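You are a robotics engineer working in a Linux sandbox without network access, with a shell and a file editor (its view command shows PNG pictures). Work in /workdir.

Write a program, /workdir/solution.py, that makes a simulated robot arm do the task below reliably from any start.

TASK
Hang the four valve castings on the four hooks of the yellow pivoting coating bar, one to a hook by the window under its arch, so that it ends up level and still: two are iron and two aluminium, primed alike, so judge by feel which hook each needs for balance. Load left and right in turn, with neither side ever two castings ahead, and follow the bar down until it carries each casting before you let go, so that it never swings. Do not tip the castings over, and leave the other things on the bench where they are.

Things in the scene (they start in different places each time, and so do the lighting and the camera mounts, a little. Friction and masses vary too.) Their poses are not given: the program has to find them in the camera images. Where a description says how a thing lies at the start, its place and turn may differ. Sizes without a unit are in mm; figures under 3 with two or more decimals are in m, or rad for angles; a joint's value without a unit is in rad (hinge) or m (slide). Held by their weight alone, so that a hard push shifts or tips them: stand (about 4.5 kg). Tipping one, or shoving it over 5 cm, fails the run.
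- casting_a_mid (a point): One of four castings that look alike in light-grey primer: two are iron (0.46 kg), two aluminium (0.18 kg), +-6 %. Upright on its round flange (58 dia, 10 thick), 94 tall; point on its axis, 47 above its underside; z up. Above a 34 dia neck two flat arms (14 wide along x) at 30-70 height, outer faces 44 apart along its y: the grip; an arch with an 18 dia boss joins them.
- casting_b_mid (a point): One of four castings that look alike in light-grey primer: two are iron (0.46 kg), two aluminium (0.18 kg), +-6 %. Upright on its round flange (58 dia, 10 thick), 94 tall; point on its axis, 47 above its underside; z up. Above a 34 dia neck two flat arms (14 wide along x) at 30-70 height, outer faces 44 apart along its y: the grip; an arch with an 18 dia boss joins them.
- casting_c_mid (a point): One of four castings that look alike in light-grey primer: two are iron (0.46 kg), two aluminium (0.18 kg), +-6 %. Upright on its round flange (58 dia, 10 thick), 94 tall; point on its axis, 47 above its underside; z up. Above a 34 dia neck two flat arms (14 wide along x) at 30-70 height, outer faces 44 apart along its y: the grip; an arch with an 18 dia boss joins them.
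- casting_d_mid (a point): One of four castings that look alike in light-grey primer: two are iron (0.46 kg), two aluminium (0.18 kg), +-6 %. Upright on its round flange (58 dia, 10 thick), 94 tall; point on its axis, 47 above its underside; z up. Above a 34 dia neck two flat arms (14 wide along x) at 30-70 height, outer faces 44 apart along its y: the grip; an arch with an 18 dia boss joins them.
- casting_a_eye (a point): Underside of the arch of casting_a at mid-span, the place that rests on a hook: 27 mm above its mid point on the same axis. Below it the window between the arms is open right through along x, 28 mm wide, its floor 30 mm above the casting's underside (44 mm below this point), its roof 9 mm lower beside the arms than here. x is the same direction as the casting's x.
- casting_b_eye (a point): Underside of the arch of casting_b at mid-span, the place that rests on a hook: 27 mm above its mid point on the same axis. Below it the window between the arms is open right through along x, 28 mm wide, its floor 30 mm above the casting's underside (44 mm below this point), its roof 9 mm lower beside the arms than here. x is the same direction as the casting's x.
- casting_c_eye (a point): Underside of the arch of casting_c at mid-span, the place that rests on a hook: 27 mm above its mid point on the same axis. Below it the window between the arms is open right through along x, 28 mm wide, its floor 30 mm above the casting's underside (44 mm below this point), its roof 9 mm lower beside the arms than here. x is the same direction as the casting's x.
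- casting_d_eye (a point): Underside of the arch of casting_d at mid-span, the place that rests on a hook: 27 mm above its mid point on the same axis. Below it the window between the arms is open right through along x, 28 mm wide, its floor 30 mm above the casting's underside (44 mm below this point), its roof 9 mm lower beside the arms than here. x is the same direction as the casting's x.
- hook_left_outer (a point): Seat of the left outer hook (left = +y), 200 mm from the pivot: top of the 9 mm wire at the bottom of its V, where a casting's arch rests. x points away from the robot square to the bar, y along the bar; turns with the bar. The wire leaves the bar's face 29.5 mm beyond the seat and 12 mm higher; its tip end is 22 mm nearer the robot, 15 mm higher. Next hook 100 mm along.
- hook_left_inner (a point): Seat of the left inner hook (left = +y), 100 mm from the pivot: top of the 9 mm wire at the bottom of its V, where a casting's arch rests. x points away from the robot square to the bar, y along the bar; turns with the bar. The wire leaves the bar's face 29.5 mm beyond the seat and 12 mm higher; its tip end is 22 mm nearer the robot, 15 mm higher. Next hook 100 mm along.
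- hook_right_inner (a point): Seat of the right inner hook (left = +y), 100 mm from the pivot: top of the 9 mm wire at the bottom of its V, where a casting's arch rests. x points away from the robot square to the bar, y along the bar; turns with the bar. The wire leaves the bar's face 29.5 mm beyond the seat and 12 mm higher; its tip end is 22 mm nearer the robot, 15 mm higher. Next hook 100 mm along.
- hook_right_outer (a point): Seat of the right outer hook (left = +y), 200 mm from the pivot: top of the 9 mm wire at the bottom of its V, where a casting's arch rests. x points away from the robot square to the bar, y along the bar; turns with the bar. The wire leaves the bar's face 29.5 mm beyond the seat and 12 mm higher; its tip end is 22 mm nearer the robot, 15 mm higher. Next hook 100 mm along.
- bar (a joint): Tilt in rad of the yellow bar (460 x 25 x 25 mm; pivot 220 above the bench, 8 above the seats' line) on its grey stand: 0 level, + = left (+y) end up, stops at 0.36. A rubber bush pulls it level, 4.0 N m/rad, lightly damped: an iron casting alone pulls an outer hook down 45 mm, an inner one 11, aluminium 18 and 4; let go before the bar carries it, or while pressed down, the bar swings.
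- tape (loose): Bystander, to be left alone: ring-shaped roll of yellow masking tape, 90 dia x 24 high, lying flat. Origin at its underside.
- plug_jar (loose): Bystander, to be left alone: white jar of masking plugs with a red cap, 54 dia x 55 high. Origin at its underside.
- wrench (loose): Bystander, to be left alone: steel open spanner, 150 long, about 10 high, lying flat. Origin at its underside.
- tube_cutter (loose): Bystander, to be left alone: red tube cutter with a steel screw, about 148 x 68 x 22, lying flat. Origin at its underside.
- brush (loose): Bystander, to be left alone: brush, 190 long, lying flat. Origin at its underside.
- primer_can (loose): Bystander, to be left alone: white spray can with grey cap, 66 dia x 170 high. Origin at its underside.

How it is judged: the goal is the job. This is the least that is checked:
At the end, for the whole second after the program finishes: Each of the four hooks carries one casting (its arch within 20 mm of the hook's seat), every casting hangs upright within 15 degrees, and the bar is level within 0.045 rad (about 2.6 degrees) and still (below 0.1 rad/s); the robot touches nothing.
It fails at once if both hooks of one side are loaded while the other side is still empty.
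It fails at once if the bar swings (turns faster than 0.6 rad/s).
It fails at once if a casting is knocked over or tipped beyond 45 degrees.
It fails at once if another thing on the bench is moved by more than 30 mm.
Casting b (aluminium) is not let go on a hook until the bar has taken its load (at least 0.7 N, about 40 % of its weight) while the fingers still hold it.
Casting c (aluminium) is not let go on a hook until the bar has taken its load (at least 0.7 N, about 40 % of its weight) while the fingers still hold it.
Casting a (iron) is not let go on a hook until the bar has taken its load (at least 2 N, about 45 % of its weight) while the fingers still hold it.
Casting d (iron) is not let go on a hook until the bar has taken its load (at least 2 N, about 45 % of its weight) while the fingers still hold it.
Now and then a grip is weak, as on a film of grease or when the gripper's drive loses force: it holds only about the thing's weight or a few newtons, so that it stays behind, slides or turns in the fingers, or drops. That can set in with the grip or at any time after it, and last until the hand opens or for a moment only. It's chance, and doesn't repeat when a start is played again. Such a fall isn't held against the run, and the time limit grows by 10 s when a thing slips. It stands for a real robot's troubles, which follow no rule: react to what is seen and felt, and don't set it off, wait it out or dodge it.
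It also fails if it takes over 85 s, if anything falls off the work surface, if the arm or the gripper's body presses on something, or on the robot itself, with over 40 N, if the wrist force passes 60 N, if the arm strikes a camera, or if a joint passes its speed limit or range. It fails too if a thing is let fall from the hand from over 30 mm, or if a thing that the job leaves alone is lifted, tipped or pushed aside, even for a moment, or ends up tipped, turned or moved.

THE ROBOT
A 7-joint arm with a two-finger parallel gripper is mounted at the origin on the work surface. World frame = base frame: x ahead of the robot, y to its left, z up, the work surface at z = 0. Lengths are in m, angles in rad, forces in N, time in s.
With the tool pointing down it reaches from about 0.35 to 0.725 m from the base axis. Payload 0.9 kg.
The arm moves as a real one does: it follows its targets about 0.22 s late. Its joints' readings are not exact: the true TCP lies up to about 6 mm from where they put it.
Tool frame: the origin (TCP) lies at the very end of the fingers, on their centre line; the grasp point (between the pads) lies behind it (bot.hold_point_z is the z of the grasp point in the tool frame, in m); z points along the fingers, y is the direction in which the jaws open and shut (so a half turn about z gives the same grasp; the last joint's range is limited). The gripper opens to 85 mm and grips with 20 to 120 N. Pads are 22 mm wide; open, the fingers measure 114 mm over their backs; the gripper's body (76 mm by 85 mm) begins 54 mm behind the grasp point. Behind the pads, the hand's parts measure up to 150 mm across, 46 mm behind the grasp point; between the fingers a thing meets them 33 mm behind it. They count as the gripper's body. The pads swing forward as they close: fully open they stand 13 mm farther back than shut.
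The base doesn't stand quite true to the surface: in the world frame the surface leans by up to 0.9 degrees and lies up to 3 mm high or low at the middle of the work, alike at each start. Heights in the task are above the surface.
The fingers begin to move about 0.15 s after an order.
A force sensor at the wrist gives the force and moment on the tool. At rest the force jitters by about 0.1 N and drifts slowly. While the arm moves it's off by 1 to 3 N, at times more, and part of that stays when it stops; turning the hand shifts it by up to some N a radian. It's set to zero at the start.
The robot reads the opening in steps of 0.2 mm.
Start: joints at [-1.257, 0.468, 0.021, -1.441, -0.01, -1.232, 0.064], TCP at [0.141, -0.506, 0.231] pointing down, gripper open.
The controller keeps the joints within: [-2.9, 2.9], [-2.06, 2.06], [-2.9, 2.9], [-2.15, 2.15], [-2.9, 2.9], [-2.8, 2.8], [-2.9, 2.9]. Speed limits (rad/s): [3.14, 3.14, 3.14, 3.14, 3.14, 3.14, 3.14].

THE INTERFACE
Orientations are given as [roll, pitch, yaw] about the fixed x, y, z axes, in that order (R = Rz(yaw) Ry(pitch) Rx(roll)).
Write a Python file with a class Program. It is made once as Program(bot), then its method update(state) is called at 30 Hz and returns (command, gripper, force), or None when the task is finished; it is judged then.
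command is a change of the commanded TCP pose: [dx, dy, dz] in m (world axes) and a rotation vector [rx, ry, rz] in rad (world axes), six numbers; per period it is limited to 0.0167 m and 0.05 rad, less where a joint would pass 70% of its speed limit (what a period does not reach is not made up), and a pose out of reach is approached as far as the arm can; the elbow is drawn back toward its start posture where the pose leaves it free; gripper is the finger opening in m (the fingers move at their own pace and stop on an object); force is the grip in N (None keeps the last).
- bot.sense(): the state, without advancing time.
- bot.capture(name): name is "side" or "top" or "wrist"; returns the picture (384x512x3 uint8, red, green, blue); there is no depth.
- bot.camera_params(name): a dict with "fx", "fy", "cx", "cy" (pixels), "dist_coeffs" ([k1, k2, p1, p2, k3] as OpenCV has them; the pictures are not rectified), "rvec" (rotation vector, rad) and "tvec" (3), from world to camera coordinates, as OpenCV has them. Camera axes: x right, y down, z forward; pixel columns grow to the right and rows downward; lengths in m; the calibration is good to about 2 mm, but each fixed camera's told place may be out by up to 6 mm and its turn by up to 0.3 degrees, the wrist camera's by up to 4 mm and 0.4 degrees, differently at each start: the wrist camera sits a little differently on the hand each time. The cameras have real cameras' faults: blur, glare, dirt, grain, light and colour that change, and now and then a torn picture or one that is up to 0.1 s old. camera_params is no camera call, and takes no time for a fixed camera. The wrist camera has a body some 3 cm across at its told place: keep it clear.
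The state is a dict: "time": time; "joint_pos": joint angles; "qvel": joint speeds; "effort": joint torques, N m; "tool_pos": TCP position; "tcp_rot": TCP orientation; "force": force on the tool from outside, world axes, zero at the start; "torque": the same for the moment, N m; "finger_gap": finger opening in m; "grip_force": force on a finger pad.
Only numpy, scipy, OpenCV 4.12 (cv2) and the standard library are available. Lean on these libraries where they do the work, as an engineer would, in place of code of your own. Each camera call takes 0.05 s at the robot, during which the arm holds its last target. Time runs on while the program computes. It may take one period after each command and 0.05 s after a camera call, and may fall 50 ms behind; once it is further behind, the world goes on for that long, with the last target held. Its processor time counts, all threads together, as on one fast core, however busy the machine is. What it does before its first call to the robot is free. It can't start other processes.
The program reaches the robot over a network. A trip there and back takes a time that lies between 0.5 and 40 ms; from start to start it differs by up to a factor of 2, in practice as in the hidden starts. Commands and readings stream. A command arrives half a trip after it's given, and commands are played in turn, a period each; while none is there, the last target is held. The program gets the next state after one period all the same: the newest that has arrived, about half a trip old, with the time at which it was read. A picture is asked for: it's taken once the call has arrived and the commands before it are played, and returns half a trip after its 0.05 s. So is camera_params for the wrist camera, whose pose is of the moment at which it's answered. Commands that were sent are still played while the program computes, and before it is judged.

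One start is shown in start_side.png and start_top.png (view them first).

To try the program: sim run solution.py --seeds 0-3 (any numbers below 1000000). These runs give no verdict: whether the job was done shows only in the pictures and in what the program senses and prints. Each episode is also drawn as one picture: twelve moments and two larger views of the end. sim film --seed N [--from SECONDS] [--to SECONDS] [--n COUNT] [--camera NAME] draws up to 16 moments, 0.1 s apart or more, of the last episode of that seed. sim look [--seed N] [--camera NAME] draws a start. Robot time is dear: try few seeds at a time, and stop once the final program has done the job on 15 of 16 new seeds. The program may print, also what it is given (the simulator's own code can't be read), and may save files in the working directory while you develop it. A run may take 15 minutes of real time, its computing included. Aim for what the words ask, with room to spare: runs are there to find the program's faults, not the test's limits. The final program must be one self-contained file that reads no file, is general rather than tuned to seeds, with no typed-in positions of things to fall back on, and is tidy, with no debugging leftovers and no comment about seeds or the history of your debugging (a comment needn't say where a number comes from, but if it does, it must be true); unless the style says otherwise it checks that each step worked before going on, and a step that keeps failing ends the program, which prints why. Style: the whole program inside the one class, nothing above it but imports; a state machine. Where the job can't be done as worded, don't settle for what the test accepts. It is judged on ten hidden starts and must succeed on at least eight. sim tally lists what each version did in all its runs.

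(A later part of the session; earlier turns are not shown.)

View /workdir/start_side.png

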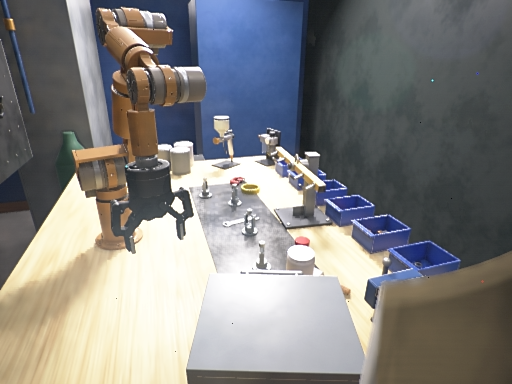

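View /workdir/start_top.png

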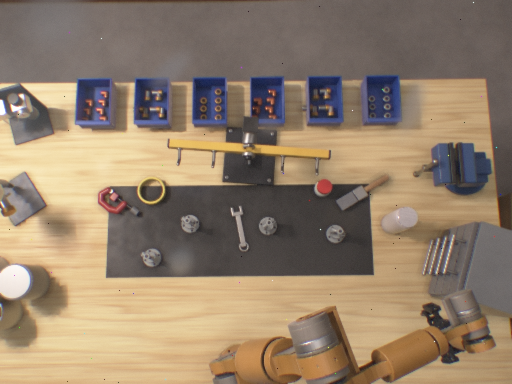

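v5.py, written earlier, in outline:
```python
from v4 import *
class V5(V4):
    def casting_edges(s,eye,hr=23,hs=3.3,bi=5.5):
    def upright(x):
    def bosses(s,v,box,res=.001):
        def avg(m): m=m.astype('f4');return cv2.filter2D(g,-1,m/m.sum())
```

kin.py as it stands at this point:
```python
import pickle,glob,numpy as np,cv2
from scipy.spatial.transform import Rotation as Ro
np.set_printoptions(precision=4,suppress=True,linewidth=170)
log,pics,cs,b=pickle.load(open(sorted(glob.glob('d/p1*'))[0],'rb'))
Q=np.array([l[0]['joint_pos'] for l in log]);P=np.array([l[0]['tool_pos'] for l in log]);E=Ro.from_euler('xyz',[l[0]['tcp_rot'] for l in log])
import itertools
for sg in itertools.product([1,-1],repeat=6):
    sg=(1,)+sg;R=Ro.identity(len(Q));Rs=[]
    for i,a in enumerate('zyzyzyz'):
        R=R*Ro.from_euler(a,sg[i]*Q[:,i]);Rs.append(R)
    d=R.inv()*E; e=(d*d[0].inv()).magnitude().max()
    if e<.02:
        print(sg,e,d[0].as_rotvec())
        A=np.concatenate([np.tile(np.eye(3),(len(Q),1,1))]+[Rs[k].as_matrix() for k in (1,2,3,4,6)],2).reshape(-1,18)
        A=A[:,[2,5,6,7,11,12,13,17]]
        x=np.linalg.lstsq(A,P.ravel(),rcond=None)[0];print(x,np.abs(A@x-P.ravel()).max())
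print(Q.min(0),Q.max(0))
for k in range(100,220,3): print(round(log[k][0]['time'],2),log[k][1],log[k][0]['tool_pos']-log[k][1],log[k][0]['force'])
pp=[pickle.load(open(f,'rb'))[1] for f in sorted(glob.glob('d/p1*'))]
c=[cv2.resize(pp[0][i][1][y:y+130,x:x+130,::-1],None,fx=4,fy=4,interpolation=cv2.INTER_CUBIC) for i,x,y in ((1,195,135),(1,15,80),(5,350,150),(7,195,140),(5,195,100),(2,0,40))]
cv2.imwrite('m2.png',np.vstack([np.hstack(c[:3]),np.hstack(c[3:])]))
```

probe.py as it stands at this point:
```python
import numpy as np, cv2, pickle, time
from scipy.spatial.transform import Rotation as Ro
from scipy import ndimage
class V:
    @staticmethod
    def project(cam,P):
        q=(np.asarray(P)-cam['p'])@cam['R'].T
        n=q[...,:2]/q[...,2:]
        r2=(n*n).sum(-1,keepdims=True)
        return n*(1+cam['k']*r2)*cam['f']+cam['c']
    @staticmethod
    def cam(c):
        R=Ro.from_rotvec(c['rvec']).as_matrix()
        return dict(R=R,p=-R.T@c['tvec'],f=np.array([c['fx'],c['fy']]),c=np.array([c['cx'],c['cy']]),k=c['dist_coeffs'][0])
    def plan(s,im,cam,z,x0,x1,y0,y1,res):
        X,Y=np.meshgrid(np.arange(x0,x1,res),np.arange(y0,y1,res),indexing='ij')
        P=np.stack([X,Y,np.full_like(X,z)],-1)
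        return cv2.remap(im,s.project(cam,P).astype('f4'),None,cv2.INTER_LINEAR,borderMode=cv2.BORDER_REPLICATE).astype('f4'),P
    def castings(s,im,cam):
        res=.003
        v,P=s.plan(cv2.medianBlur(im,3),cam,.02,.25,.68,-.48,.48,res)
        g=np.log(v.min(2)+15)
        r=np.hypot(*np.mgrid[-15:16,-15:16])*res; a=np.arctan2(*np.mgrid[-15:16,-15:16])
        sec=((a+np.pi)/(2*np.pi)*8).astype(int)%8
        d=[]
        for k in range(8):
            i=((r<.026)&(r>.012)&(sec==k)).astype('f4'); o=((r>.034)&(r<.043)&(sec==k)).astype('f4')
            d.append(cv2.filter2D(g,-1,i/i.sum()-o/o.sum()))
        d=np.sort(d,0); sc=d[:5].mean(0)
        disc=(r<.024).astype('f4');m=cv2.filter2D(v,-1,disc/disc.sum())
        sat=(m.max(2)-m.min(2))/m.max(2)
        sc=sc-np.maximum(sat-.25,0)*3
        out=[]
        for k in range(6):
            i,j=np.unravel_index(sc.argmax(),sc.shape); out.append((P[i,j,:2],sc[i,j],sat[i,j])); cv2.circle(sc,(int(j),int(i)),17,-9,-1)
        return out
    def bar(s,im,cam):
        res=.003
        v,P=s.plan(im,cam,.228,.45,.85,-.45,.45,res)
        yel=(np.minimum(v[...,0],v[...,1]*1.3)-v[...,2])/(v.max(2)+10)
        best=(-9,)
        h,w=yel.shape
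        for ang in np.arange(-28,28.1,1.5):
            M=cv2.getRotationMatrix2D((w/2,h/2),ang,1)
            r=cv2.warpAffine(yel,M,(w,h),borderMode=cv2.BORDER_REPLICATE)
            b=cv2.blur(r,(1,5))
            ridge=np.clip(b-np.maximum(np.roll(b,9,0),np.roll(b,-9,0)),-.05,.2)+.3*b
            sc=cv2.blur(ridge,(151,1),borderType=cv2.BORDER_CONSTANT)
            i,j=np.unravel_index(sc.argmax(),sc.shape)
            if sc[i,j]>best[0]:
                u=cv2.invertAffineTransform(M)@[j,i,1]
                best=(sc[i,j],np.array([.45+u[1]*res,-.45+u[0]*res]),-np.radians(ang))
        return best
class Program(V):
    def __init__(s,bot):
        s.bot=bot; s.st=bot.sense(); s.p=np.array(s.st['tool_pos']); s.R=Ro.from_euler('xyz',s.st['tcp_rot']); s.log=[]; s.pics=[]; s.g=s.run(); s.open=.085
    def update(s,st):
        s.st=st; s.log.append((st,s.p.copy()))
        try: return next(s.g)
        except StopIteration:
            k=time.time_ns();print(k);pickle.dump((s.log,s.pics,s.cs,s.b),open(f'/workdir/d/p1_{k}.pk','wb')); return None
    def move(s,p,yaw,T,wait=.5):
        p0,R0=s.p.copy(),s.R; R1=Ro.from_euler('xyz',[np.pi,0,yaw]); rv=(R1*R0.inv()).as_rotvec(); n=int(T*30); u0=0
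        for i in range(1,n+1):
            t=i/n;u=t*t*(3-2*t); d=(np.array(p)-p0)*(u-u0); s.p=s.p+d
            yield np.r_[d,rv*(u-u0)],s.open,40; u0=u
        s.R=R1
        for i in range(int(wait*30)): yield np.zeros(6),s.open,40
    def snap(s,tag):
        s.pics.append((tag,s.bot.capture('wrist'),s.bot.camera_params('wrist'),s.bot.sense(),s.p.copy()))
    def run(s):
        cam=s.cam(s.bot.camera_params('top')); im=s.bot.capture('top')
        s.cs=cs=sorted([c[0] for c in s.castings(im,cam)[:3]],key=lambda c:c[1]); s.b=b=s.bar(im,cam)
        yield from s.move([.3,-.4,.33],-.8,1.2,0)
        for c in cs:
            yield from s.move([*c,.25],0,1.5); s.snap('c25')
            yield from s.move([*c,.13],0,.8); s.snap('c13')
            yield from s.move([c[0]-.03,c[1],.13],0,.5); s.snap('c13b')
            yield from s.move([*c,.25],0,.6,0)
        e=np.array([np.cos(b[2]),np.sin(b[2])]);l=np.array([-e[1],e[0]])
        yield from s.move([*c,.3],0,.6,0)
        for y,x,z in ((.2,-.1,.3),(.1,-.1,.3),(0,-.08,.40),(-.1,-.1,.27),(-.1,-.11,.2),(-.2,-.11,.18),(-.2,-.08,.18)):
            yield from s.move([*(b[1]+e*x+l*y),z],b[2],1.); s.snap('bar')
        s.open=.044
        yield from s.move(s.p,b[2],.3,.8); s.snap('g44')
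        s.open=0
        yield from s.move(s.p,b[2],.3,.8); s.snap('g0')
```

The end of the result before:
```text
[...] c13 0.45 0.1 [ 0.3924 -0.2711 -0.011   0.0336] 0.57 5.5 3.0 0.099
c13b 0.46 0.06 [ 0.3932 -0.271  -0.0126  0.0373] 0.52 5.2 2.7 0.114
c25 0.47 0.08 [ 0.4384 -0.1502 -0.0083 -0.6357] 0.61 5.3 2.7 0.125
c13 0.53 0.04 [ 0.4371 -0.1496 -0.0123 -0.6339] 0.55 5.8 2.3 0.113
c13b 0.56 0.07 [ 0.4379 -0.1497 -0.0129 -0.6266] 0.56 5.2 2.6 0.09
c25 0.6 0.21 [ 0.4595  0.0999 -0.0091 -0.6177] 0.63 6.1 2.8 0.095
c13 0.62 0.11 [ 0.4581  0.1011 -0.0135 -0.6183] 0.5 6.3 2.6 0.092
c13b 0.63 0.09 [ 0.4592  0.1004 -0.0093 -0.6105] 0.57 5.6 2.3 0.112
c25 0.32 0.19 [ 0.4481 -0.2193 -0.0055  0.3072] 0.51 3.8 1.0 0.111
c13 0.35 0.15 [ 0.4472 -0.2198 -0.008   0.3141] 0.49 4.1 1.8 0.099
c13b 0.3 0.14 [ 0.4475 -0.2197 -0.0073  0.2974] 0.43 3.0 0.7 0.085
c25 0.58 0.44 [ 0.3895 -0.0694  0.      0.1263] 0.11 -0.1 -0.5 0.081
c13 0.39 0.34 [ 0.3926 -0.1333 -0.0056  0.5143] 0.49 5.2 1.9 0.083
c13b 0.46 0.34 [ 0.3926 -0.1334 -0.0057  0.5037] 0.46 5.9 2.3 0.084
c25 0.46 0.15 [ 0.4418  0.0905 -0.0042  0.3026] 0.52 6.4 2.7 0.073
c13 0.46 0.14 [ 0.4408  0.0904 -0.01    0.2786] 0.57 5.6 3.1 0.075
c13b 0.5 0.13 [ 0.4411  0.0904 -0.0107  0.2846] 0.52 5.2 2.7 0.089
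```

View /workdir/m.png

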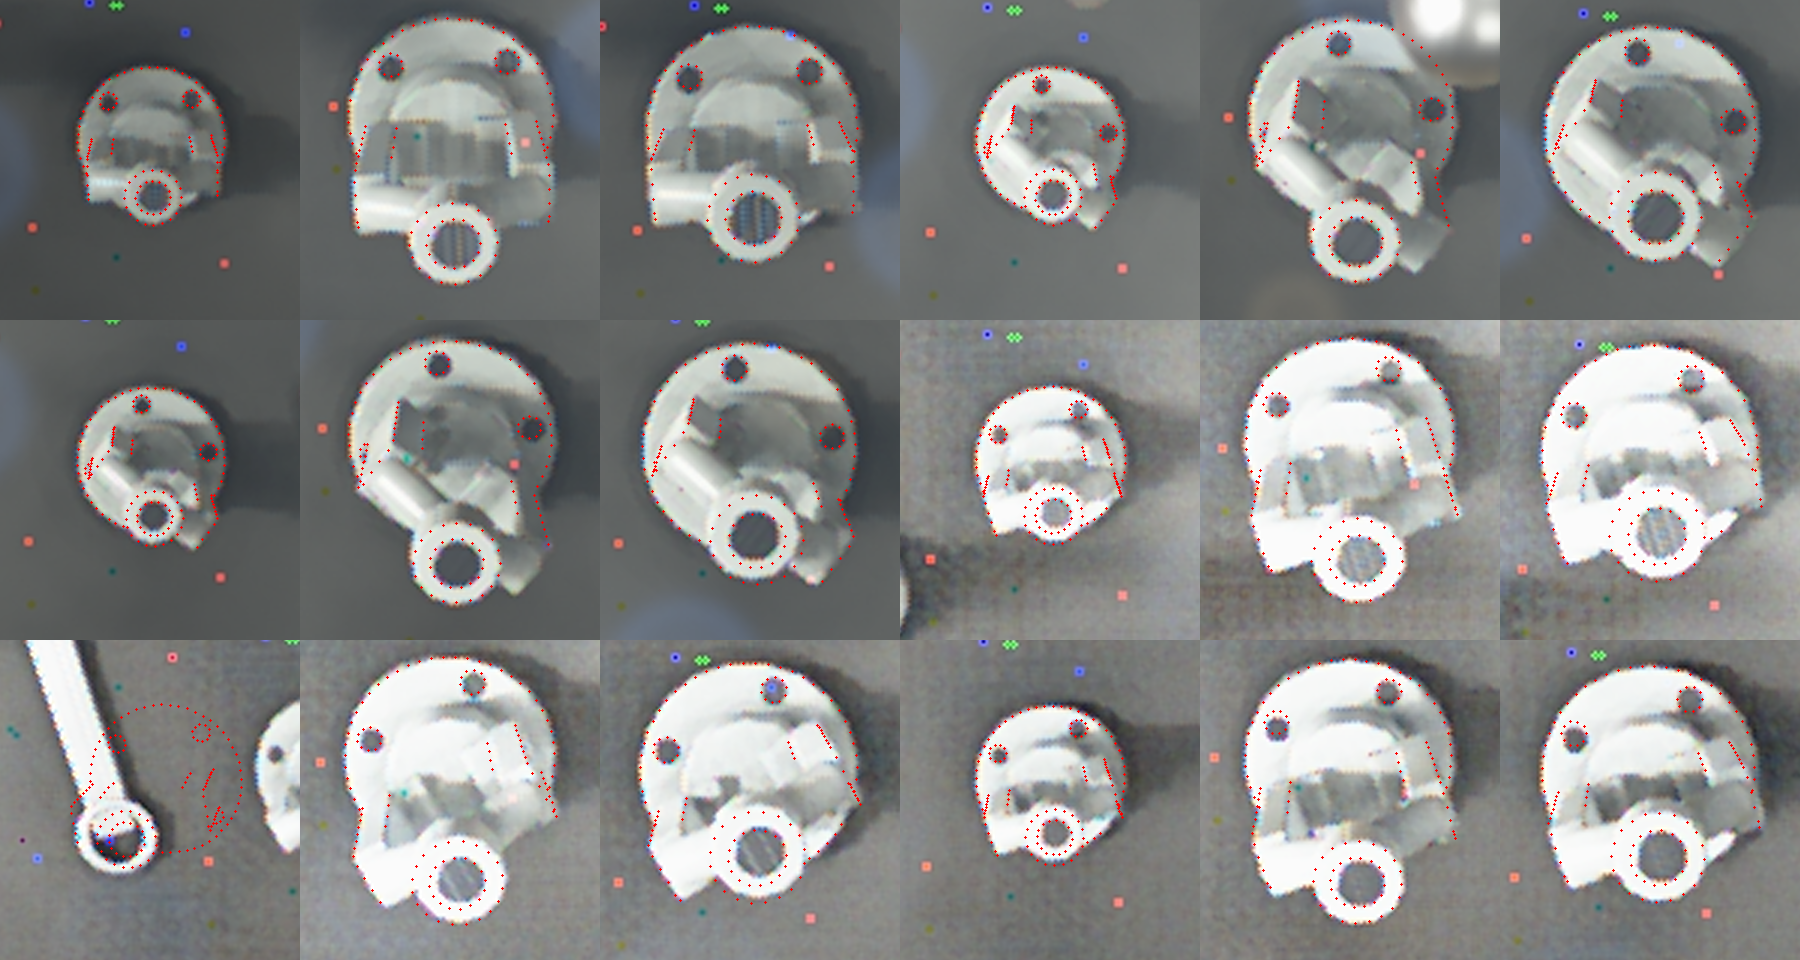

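```bash
cd /workdir; cat > v6.py <<'E'
from v5 import *
class V6(V5):
    def bar_edges(s,eye,hw=12.5,top=12.5,end=228):
        L=s.line
        E=[]
        for g in (1,-1):
            E+=[L((hw,30*g,top),(hw,220*g,top),30),L((-hw,30*g,top),(-hw,220*g,top),30),L((-9,end*g,top),(9,end*g,top),10)]
            if eye[0]<-.03: E+=[L((-hw,30*g,-top),(-hw,220*g,-top),20)]
        for y in (-200,-100,100,200):
            knee=np.array([-42,y,-12.5])
            for a,b in ((np.array([-20,y,-3.5]),knee),(knee,np.array([-64,y,2.5]))):
                n=np.cross(b-a,eye*1e3-a);n*=4.5/np.linalg.norm(n)
                E+=[L(a+n,b+n,8),L(a-n,b-n,8)]
        return np.vstack(E)
    @staticmethod
    def barpose(x): return Ro.from_euler('xz',[x[4],x[3]]).as_matrix(),x[:3]
if __name__=='__main__':
  s=V6();ims=[]
  for f in sorted(glob.glob('d/p1*')):
    log,pics,cs,b=pickle.load(open(f,'rb'));VS=[]
    tag,im,c,st,p=pics[0];v=s.cam(c);v['im']=s.prep(im);Rt=Ro.from_euler('xyz',st['tcp_rot']).as_matrix()
    off,q=s.fit([v],lambda e:s.finger_edges(w=10,h=42.85),lambda x:(Rt,st['tool_pos']+Rt@x),np.zeros(3),np.full(3,.004),(16,8,3,2));print('off',off,q)
    for tag,im,c,st,p in pics:
        v=s.cam(c);v['im']=s.prep(im);v['p']=v['p']-Ro.from_euler('xyz',st['tcp_rot']).as_matrix()@off;v['raw']=im;VS.append(v)
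    for k in range(3):
        v=VS[3*k+1];c0=cs[k]
        o=s.bosses(v,(c0[0]-.03,c0[0]+.03,c0[1]-.03,c0[1]+.03));x=np.r_[o[0][0],0,0]
        x,q=s.fit([v],lambda e:(lambda E:E[(E[:,9]==1)|(E[:,2]>.09)])(s.casting_edges(e)),s.upright,x,np.array([.01,.01,.006,1e-3]),(4,2))
        yaws,sc=s.yaw_scan([v],x);x[3]=yaws[sc.argmax()]
        ce=lambda e:s.casting_edges(e,hs=3,bi=4.8)
        x,q=s.fit(VS[:13],ce,s.upright,x,np.array([.01,.01,.006,.1]),(4,2,1.5));print('multi',x,q)
        for v in VS[3*k:3*k+3]:
            x1,q=s.fit([v],ce,s.upright,x,np.array([.01,.01,.01,.1]),(2,1.5));
            R,t=s.upright(x1);E=ce(R.T@(v['p']-t));uv,n,kk,g,ins=s.profile(v,E,R,t,2);o=kk[g.argmax(1)]/338*(v['p'][2]-E[:,2])*1e3;r=np.hypot(E[:,0],E[:,1])*1e3
            print('   ',(x1-x)*1e3,round(q,2),[round(-float(np.mean(o[m&(g.max(1)>.1)])),2) for m in (abs(r-9)<.01,abs(r-4.8)<.01,abs(r-29)<.01,(E[:,9]==-1)&(r>15))])
    x=np.r_[b[1],.22,b[2],0];sg=np.array([.01,.01,.006,.03,.02])
    x,q=s.fit(VS[9:13],s.bar_edges,s.barpose,x,sg,(20,10,5,2));print('bar',x,q,b)
    for v in VS[9:16]:
        x1,q=s.fit([v],s.bar_edges,s.barpose,x,sg*.4,(8,4,2));print((x1-x)*1e3,q)
    for v in (VS[10],VS[13],VS[15]):
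        o=cv2.resize(v['raw'][...,::-1],None,fx=2,fy=2,interpolation=cv2.INTER_CUBIC);R,t=s.barpose(x);s.draw(o,v,s.bar_edges(R.T@(v['p']-t)),R,t,2);ims.append(o[:600])
  cv2.imwrite('m.png',np.hstack([np.vstack(ims[:3]),np.vstack(ims[3:])]))
E
python3 v6.py
```

View /workdir/m.png

```text
off [-0.0039  0.0003  0.001 ] 0.9285714285714286
multi [ 0.3982 -0.2715 -0.0034  0.0512] 0.36930261742756665
    [-1.1048 -0.1833 -7.5038  6.017 ] 0.64 [-0.18, 0.17, 0.14, 0.16]
    [-1.4065  0.4033 -4.389   7.871 ] 0.57 [-0.3, 0.2, 0.06, 0.41]
    [-0.7155  0.5494 -5.3869  8.7657] 0.56 [-0.25, 0.2, 0.1, 0.43]
multi [ 0.4431 -0.1498 -0.0053 -0.6339] 0.3714180082708502
    [-0.8249 -0.2093 -3.5967 -5.3893] 0.65 [-0.25, -0.06, 0.12, -0.03]
    [-0.7473  0.0787 -2.2824 10.2292] 0.53 [-0.16, 0.23, 0.04, 0.2]
    [-0.8133  0.0438 -2.756  11.6721] 0.61 [-0.4, 0.22, -0.01, 0.23]
multi [ 0.464   0.1007 -0.006  -0.629 ] 0.53748322598288
    [-0.7855 -0.5012 -4.3008 12.7683] 0.69 [-0.47, -0.14, 0.13, 0.14]
    [-1.6302  0.4689 -5.1398  4.5305] 0.55 [-0.0, 0.05, 0.26, 0.39]
    [-0.9352  0.0915 -3.6773 18.0115] 0.57 [-0.4, 0.05, 0.11, 0.29]
bar [ 0.5895 -0.0648  0.2134 -0.1505 -0.0088] 0.44155293586405653 (np.float32(0.34654257), array([ 0.5964, -0.065 ]), np.float64(-0.13962634015954636))
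[-0.0367  0.9686  0.7883  0.3438  1.6403] 0.37790856132629924
[-0.3616 -0.6731  0.7429 -0.8681  3.3596] 0.5483099980861416
[ 0.304  -1.3165  3.0389 -1.6556 -3.4969] 0.5297289833665433
[ 0.1554  0.001  -0.1996 -1.7308 -1.4593] 0.41768102747052477
[ 0.2976  0.7073  3.4913 -2.6429 -7.7841] 0.5200737345952359
[ 0.9051  0.8952 -0.0612 -1.2782  0.1776] 0.6265294985529014
[ 0.8864  1.1572  0.6686 -1.5383  0.318 ] 0.47654453672902025
off [-0.0027  0.0012 -0.0015] 0.7204389975741943
multi [ 0.4504 -0.2188 -0.0065  0.3061] 0.42727122099331083
    [ 0.3846  0.5258  0.3129 -5.1249] 0.51 [0.0, -0.41, 0.06, -0.13]
    [-0.4345  0.1097 -1.4568 -6.8505] 0.44 [-0.04, -0.02, 0.04, -0.0]
    [ -0.221    0.2707  -1.5224 -26.0248] 0.46 [-0.24, -0.0, 0.09, -0.0]
multi [ 0.3966 -0.1322 -0.0033  0.5193] 0.48519721681397315
    [ -1.4789   0.4863  -4.4665 -12.6453] 0.59 [0.07, -0.25, 0.2, -0.06]
    [-1.268  -0.0059 -3.6156 -7.7258] 0.52 [-0.13, -0.15, 0.17, 0.04]
    [ -1.1875  -0.0465  -3.9314 -14.6   ] 0.52 [-0.22, -0.11, 0.11, 0.17]
multi [ 0.4446  0.0916 -0.0041  0.3195] 0.43077073047768777
    [-0.1209 -0.1178 -1.3981  2.6615] 0.55 [-0.12, -0.55, 0.04, -0.14]
    [-0.6905 -0.2693 -3.7227  0.328 ] 0.51 [-0.28, -0.15, 0.19, 0.16]
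    [-0.5367 -0.3927 -2.8104  3.1106] 0.46 [-0.56, -0.16, 0.01, 0.09]
bar [ 0.6105 -0.0835  0.2147 -0.0442 -0.0015] 0.3603287727925638 (np.float32(0.34209064), array([ 0.6151, -0.0828]), np.float64(-0.03490658503988659))
[0.1004 0.6002 1.8387 2.104  1.7078] 0.4793200059774161
[-0.0237 -0.0562 -0.7753  0.5978 -3.0398] 0.5199323772738029
[ 0.895   0.1621  0.5481  3.5067 -0.9971] 0.4992242967301059
[-0.5573  0.4289  1.0798  3.0661 -2.0672] 0.3811218628353338
[-2.4684  0.5627 -0.0836  3.8775  0.1505] 0.46837667719577986
[-0.1901  0.2838  0.902  -1.9421 -1.2467] 0.3860863638020994
[ 0.4421  0.3835  0.3624  1.5419 -0.3177] 0.3329411776368024
```

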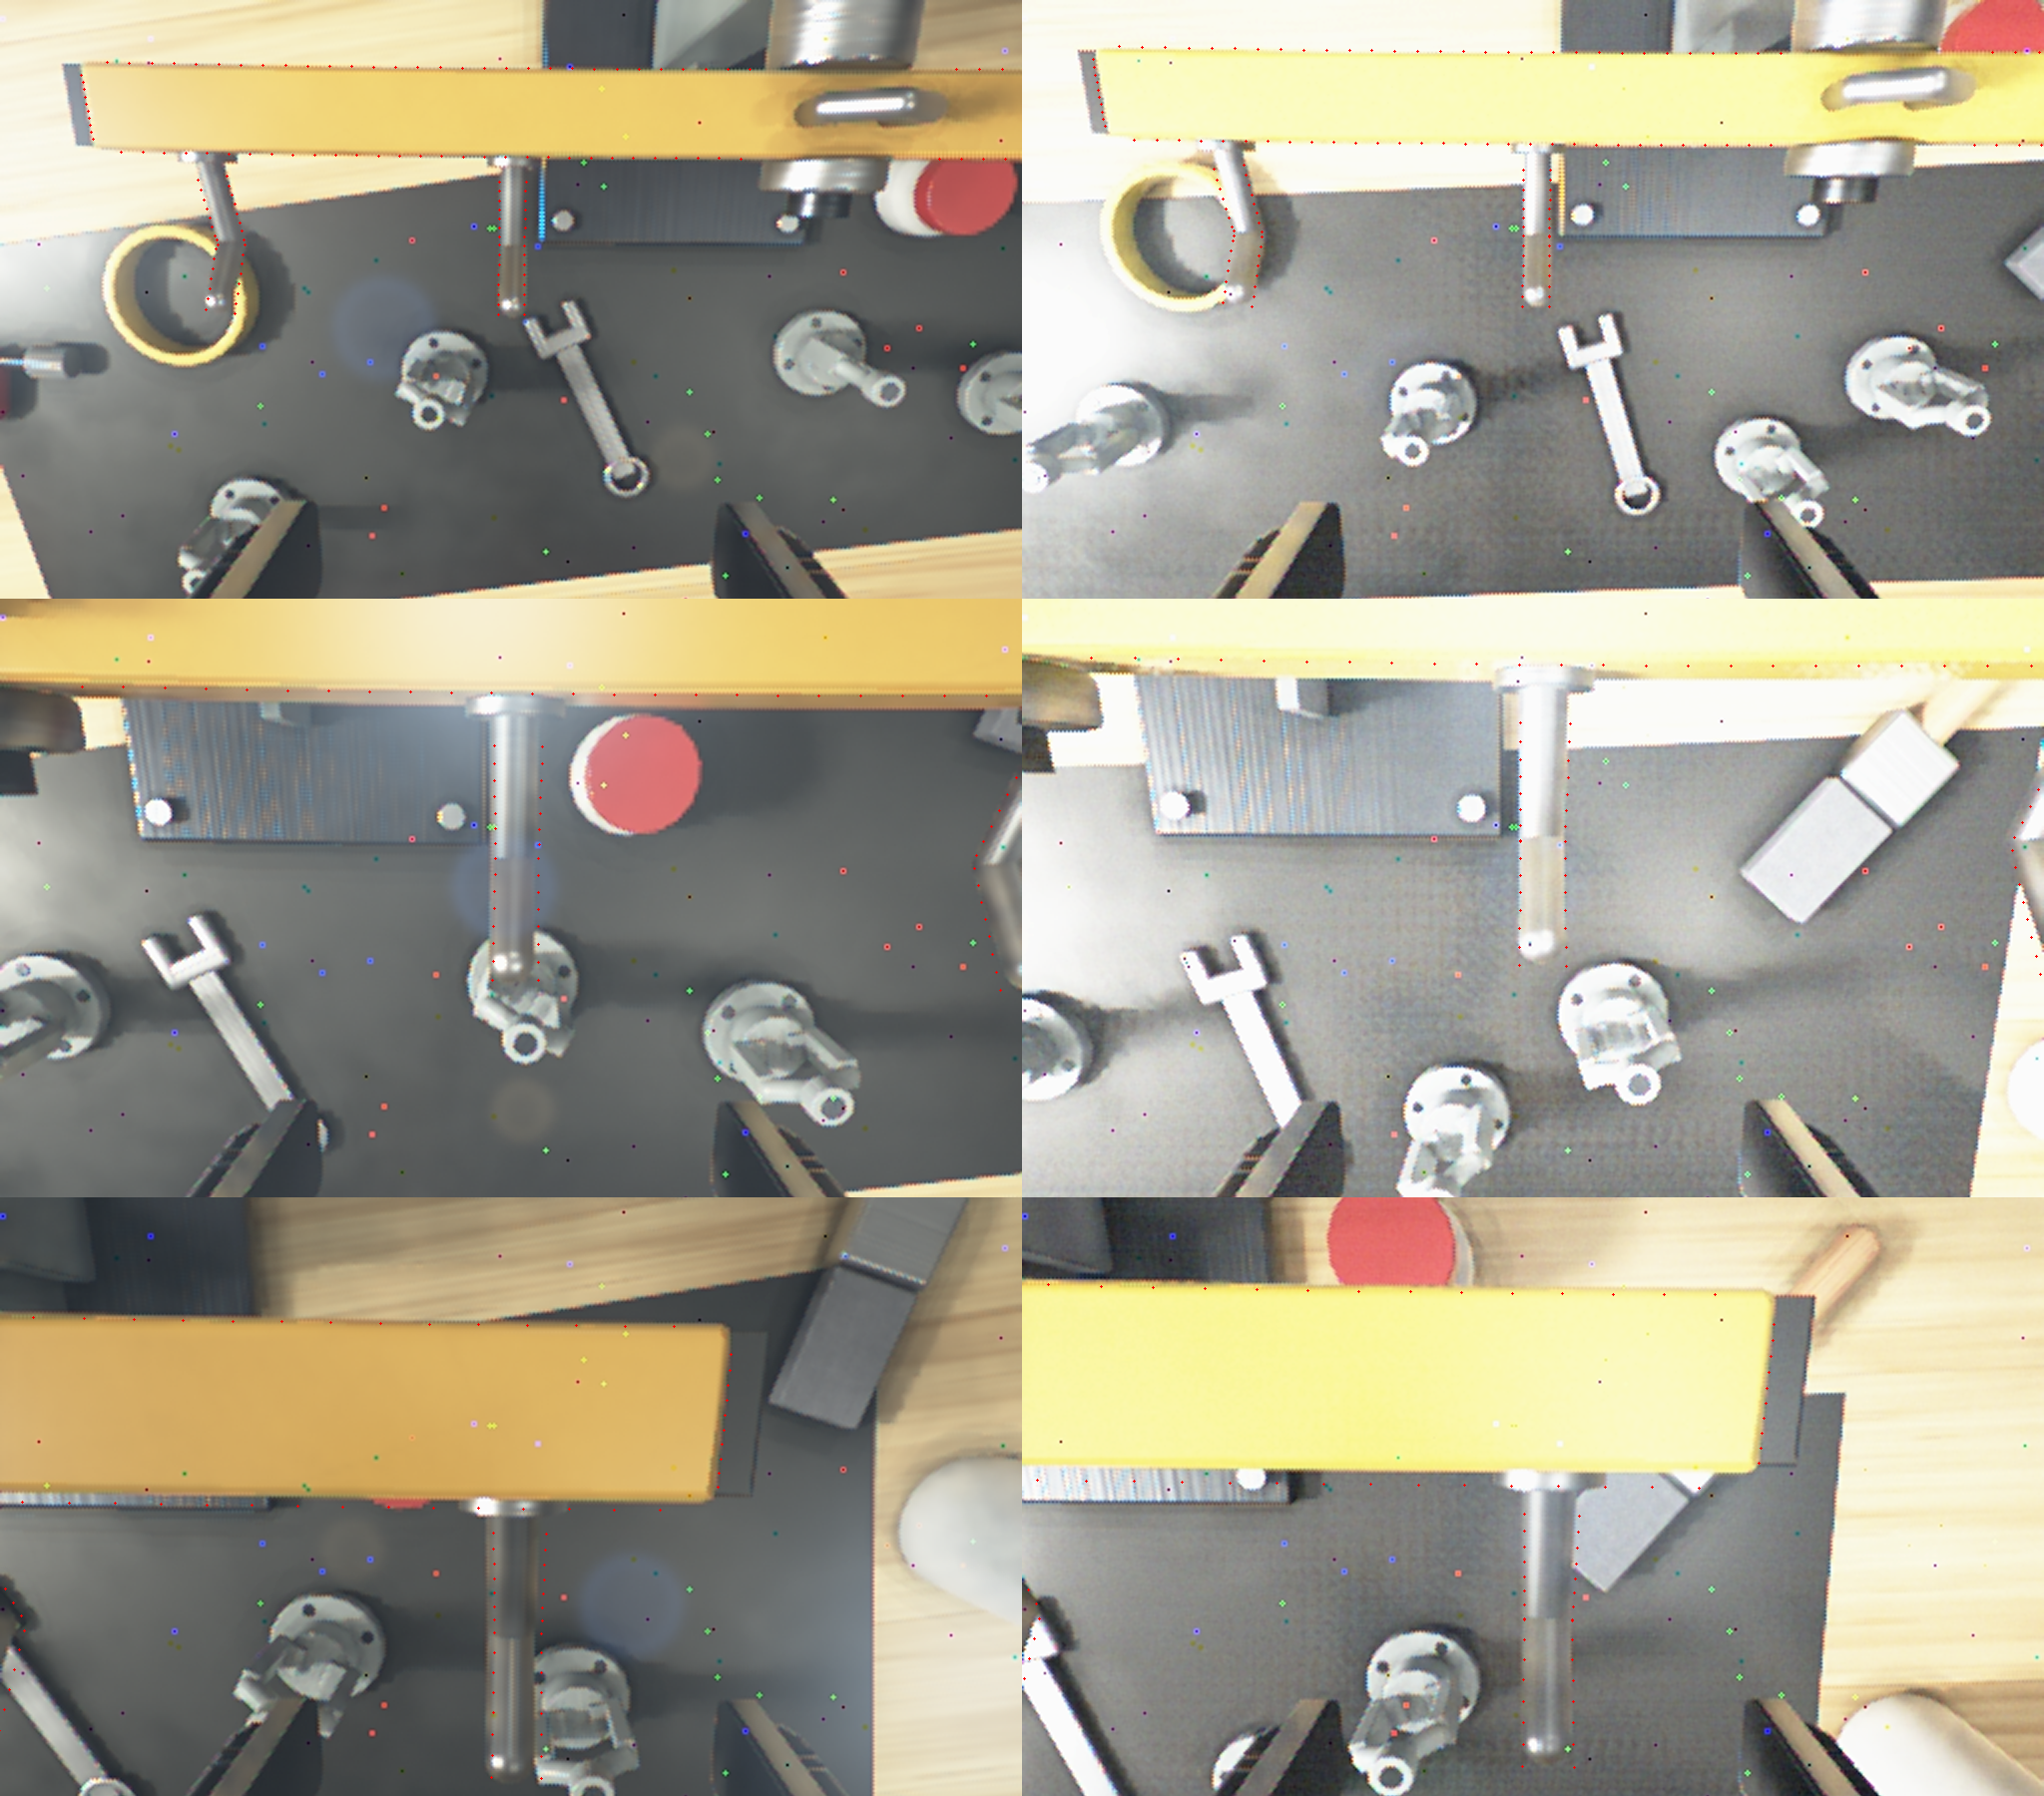

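```bash
cd /workdir; python3 - <<'E'
s=open('probe.py').read()
s=s[:s.index("    def run(s):")].replace("def move(s,p,yaw,T,wait=.5):","def move(s,p,yaw,T,wait=.5,tilt=0):").replace("[np.pi,0,yaw]","[np.pi,-tilt,yaw]").replace("p1_","p2_")
s+='''    def run(s):
        s.cs=s.b=None
        yield from s.move([.35,-.35,.3],-.8,1.2,0)
        yield from s.move([.48,-.1,.16],0,1.2,.3)
        yield from s.move([.48,-.1,.16],0,1.5,.3,.5)
        yield from s.move([.48,-.1,.16],.7,1.2,.3,.5)
        yield from s.move([.46,.1,.16],-.6,1.8,.3,.35)
        yield from s.move([.46,.1,.33],-2.4,2.,.3,-.2)
'''
open('probe2.py','w').write(s)
E
sim run probe2.py --seeds 2; cat > kin.py <<'E'
import pickle,glob,numpy as np
from scipy.spatial.transform import Rotation as Ro
np.set_printoptions(precision=4,suppress=True,linewidth=170)
log=pickle.load(open(sorted(glob.glob('d/p2*'))[0],'rb'))[0]
Q=np.array([l[0]['joint_pos'] for l in log]);P=np.array([l[0]['tool_pos'] for l in log])
sg=(1,1,1,-1,1,-1,1);R=Ro.identity(len(Q));Rs=[]
for i,a in enumerate('zyzyzyz'):
    R=R*Ro.from_euler(a,sg[i]*Q[:,i]);Rs.append(R)
A=np.concatenate([np.tile(np.eye(3),(len(Q),1,1))]+[r.as_matrix() for r in Rs],2).reshape(-1,24)
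cols=[2]+[3+3*k+j for k in range(7) for j in ((0,1) if k%2==0 else (0,2))]+[23]
cols=[2,3,4,6,8,9,10,12,14,15,16,18,20,21,22]
x=np.linalg.lstsq(A[:,cols],P.ravel(),rcond=None)[0];print(dict(zip([(c//3,'xyz'[c%3]) for c in cols],x.round(4).tolist())),np.abs(A[:,cols]@x-P.ravel()).max())
for k in range(0,len(log),10): print(round(log[k][0]['time'],2),log[k][0]['tool_pos']-log[k][1],log[k][0]['tcp_rot'],Q[k],log[k][0]['force'])
E
python3 kin.py
```

```text
seed 2: ran (11.71 s)
  peaks (forces smoothed over 0.04 s; joint_speed as a share of its limit): {'wrist_N': 0.9, 'joint_speed': 0.67}
  printed:
    1799226109723457524
seed 2 drawn, picture: /workdir/pics/film_16_2.png
1 run
{(0, 'z'): 0.2548, (1, 'x'): -0.0, (1, 'y'): 0.0707, (2, 'x'): -0.0, (2, 'z'): 0.4409, (3, 'x'): 0.0, (3, 'y'): -0.0562, (4, 'x'): -0.0, (4, 'z'): 0.3431, (5, 'x'): 0.0, (5, 'y'): -0.0437, (6, 'x'): -0.0, (6, 'z'): 0.3023, (7, 'x'): -0.0, (7, 'y'): -0.0} 9.159339953157541e-16
0.0 [0. 0. 0.] [-3.1415  0.0013 -1.2989] [-1.2566  0.469   0.0206 -1.442  -0.0097 -1.232   0.0644] [0. 0. 0.]
0.33 [-0.0313 -0.0252 -0.0084] [-3.1411 -0.005  -1.2813] [-1.2415  0.4573  0.0235 -1.4463 -0.0108 -1.2331  0.065 ] [-1.2014 -0.3361 -0.6424]
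0.67 [-0.0528 -0.0417 -0.0165] [-3.1404 -0.0028 -1.1375] [-1.1274  0.3931  0.0658 -1.4854 -0.0254 -1.2611  0.0791] [ 0.1635  1.9125 -0.073 ]
1.0 [-0.0436 -0.0325 -0.0149] [-3.1404  0.0014 -0.9413] [-0.9708  0.3415  0.1337 -1.4836 -0.0448 -1.3209  0.1083] [0.4805 1.084  1.6678]
1.33 [-0.0114 -0.0133  0.0027] [-3.1409 -0.0011 -0.8151] [-0.8662  0.3332  0.1747 -1.4422 -0.0575 -1.3701  0.126 ] [ 0.6044 -0.5555 -0.9957]
1.67 [-0.0269 -0.0535  0.0299] [ 3.1413 -0.0019 -0.7   ] [-0.79    0.3228  0.1856 -1.5022 -0.061  -1.3203  0.1018] [-1.4151  0.4219 -0.764 ]
2.0 [-0.032  -0.0668  0.04  ] [ 3.1398 -0.0065 -0.4179] [-0.6249  0.3203  0.2386 -1.6505 -0.0829 -1.174   0.052 ] [-2.5252  2.1024 -0.3465]
2.33 [-0.0174 -0.0375  0.0242] [ 3.1395 -0.0058 -0.1252] [-0.4472  0.3809  0.2932 -1.7276 -0.1265 -1.0454  0.0148] [ 0.8789  1.8476 -1.2239]
2.67 [-0.001  -0.0015  0.0034] [ 3.1412 -0.0028 -0.0046] [-0.3593  0.4239  0.2923 -1.7346 -0.1414 -1.0009 -0.0103] [-0.4878  0.8172 -0.3706]
3.0 [ 0.0009 -0.0008  0.0001] [ 3.1414 -0.0118 -0.0001] [-0.33    0.4301  0.2533 -1.7335 -0.1248 -0.982  -0.03  ] [0.5878 0.2128 0.4067]
3.33 [ 0.0011 -0.0004 -0.0006] [-3.1408 -0.0994  0.0005] [-0.3127  0.3887  0.2104 -1.8062 -0.0878 -0.8575 -0.0674] [0.4508 0.0029 0.3745]
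3.67 [ 0.0012 -0.     -0.0006] [-3.1399 -0.2505  0.0013] [-0.3069  0.3229  0.1706 -1.9344 -0.0242 -0.6413 -0.135 ] [-0.2602 -0.5379  0.6033]
4.0 [ 0.0014  0.0025 -0.0004] [-3.1388 -0.402   0.0061] [-0.314   0.2713  0.1529 -2.0583  0.0794 -0.4208 -0.2469] [0.2119 1.284  0.1504]
4.33 [ 0.0006  0.     -0.0002] [-3.14   -0.4877  0.0003] [-0.3165  0.253   0.13   -2.1164  0.2093 -0.3016 -0.3837] [ 0.2314  0.4754 -0.0261]
4.67 [ 0.0001 -0.0002  0.0003] [ 3.141  -0.5004  0.0031] [-0.3061  0.2516  0.1131 -2.1205  0.2482 -0.2884 -0.4268] [0.1216 0.3702 0.7809]
5.0 [-0.0023  0.0003 -0.0015] [ 3.1389 -0.4958  0.1126] [-0.4291  0.2474  0.2083 -2.1144  0.346  -0.3341 -0.6522] [-0.8271  0.3047 -1.6137]
5.33 [-0.0019 -0.0007  0.0006] [ 3.1352 -0.4956  0.3653] [-0.6273  0.2652  0.3432 -2.0614  0.4705 -0.4767 -1.0581] [-0.3889  0.7808 -0.6689]
5.67 [-0.0013 -0.0007  0.0009] [ 3.1364 -0.4971  0.6094] [-0.7184  0.3128  0.3913 -1.9854  0.496  -0.6293 -1.339 ] [-0.1986  0.1363 -0.6638]
6.0 [-0.0005 -0.0007  0.0011] [ 3.1389 -0.5008  0.6937] [-0.7238  0.3359  0.3813 -1.9487  0.5014 -0.6894 -1.4301] [-0.627   0.2672  0.0475]
6.33 [ 0.0028 -0.015   0.    ] [-3.137  -0.4994  0.669 ] [-0.6812  0.3379  0.3409 -1.9461  0.5173 -0.6838 -1.4158] [-0.0914  0.3608 -0.1914]
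6.67 [ 0.0045 -0.0297 -0.0007] [-3.1193 -0.4759  0.4729] [-0.5063  0.2885  0.2513 -2.0155  0.5102 -0.5636 -1.1508] [-1.5489 -0.7546 -1.2053]
7.0 [ 0.0042 -0.0396 -0.0015] [-3.1109 -0.4326  0.1797] [-0.1109  0.2569  0.0382 -2.0787  0.32   -0.4122 -0.5302] [ 1.3624  0.3666 -0.041 ]
7.33 [ 0.0027 -0.0433 -0.002 ] [-3.1069 -0.3944 -0.1175] [ 0.4052  0.317  -0.2992 -2.0609  0.0752 -0.3863  0.1854] [-1.0164  0.9109 -0.2947]
7.67 [ 0.0021 -0.0298 -0.0013] [-3.121  -0.3644 -0.3864] [ 0.766   0.434  -0.5344 -1.968   0.0057 -0.4954  0.6844] [0.9049 0.6407 0.4899]
8.0 [ 0.0008 -0.0135 -0.0003] [-3.1307 -0.3565 -0.5088] [ 0.8663  0.487  -0.5903 -1.913   0.0002 -0.5708  0.8713] [-0.0028  0.4664  0.6716]
8.33 [ 0.0006 -0.0133 -0.0058] [-3.1338 -0.356  -0.5301] [ 0.8682  0.4888 -0.5875 -1.9069 -0.014  -0.5843  0.9078] [-0.1302  0.4095  0.1281]
8.67 [ 0.0007 -0.011  -0.02  ] [-3.0941 -0.3219 -0.6838] [ 0.8562  0.4763 -0.5864 -1.8574  0.0108 -0.6677  1.0188] [ 0.6067  1.0837 -0.4571]
9.0 [ 0.001  -0.0113 -0.0276] [-3.0211 -0.2308 -1.0293] [ 0.8276  0.4515 -0.6065 -1.7516  0.0807 -0.8344  1.2588] [-2.126   0.2831  0.4049]
9.33 [ 0.0013 -0.0113 -0.029 ] [-2.9813 -0.0882 -1.4537] [ 0.7802  0.4225 -0.6296 -1.6296  0.1673 -1.0151  1.5818] [ 1.2133 -0.2546  0.3259]
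9.67 [ 0.0014 -0.0113 -0.0241] [-3.0036  0.0565 -1.8664] [ 0.7287  0.388  -0.6443 -1.531   0.2434 -1.1533  1.9258] [0.7167 0.1773 0.4123]
10.0 [ 0.0014 -0.0139 -0.0123] [-3.0574  0.1519 -2.1873] [ 0.6862  0.3505 -0.6427 -1.475   0.2844 -1.2275  2.209 ] [-1.2939 -0.1749  1.5512]
10.33 [ 0.0015 -0.0123 -0.0015] [-3.0905  0.1878 -2.3134] [ 0.6479  0.3208 -0.5993 -1.4626  0.282  -1.2457  2.3386] [-0.1371 -0.6444 -0.283 ]
```

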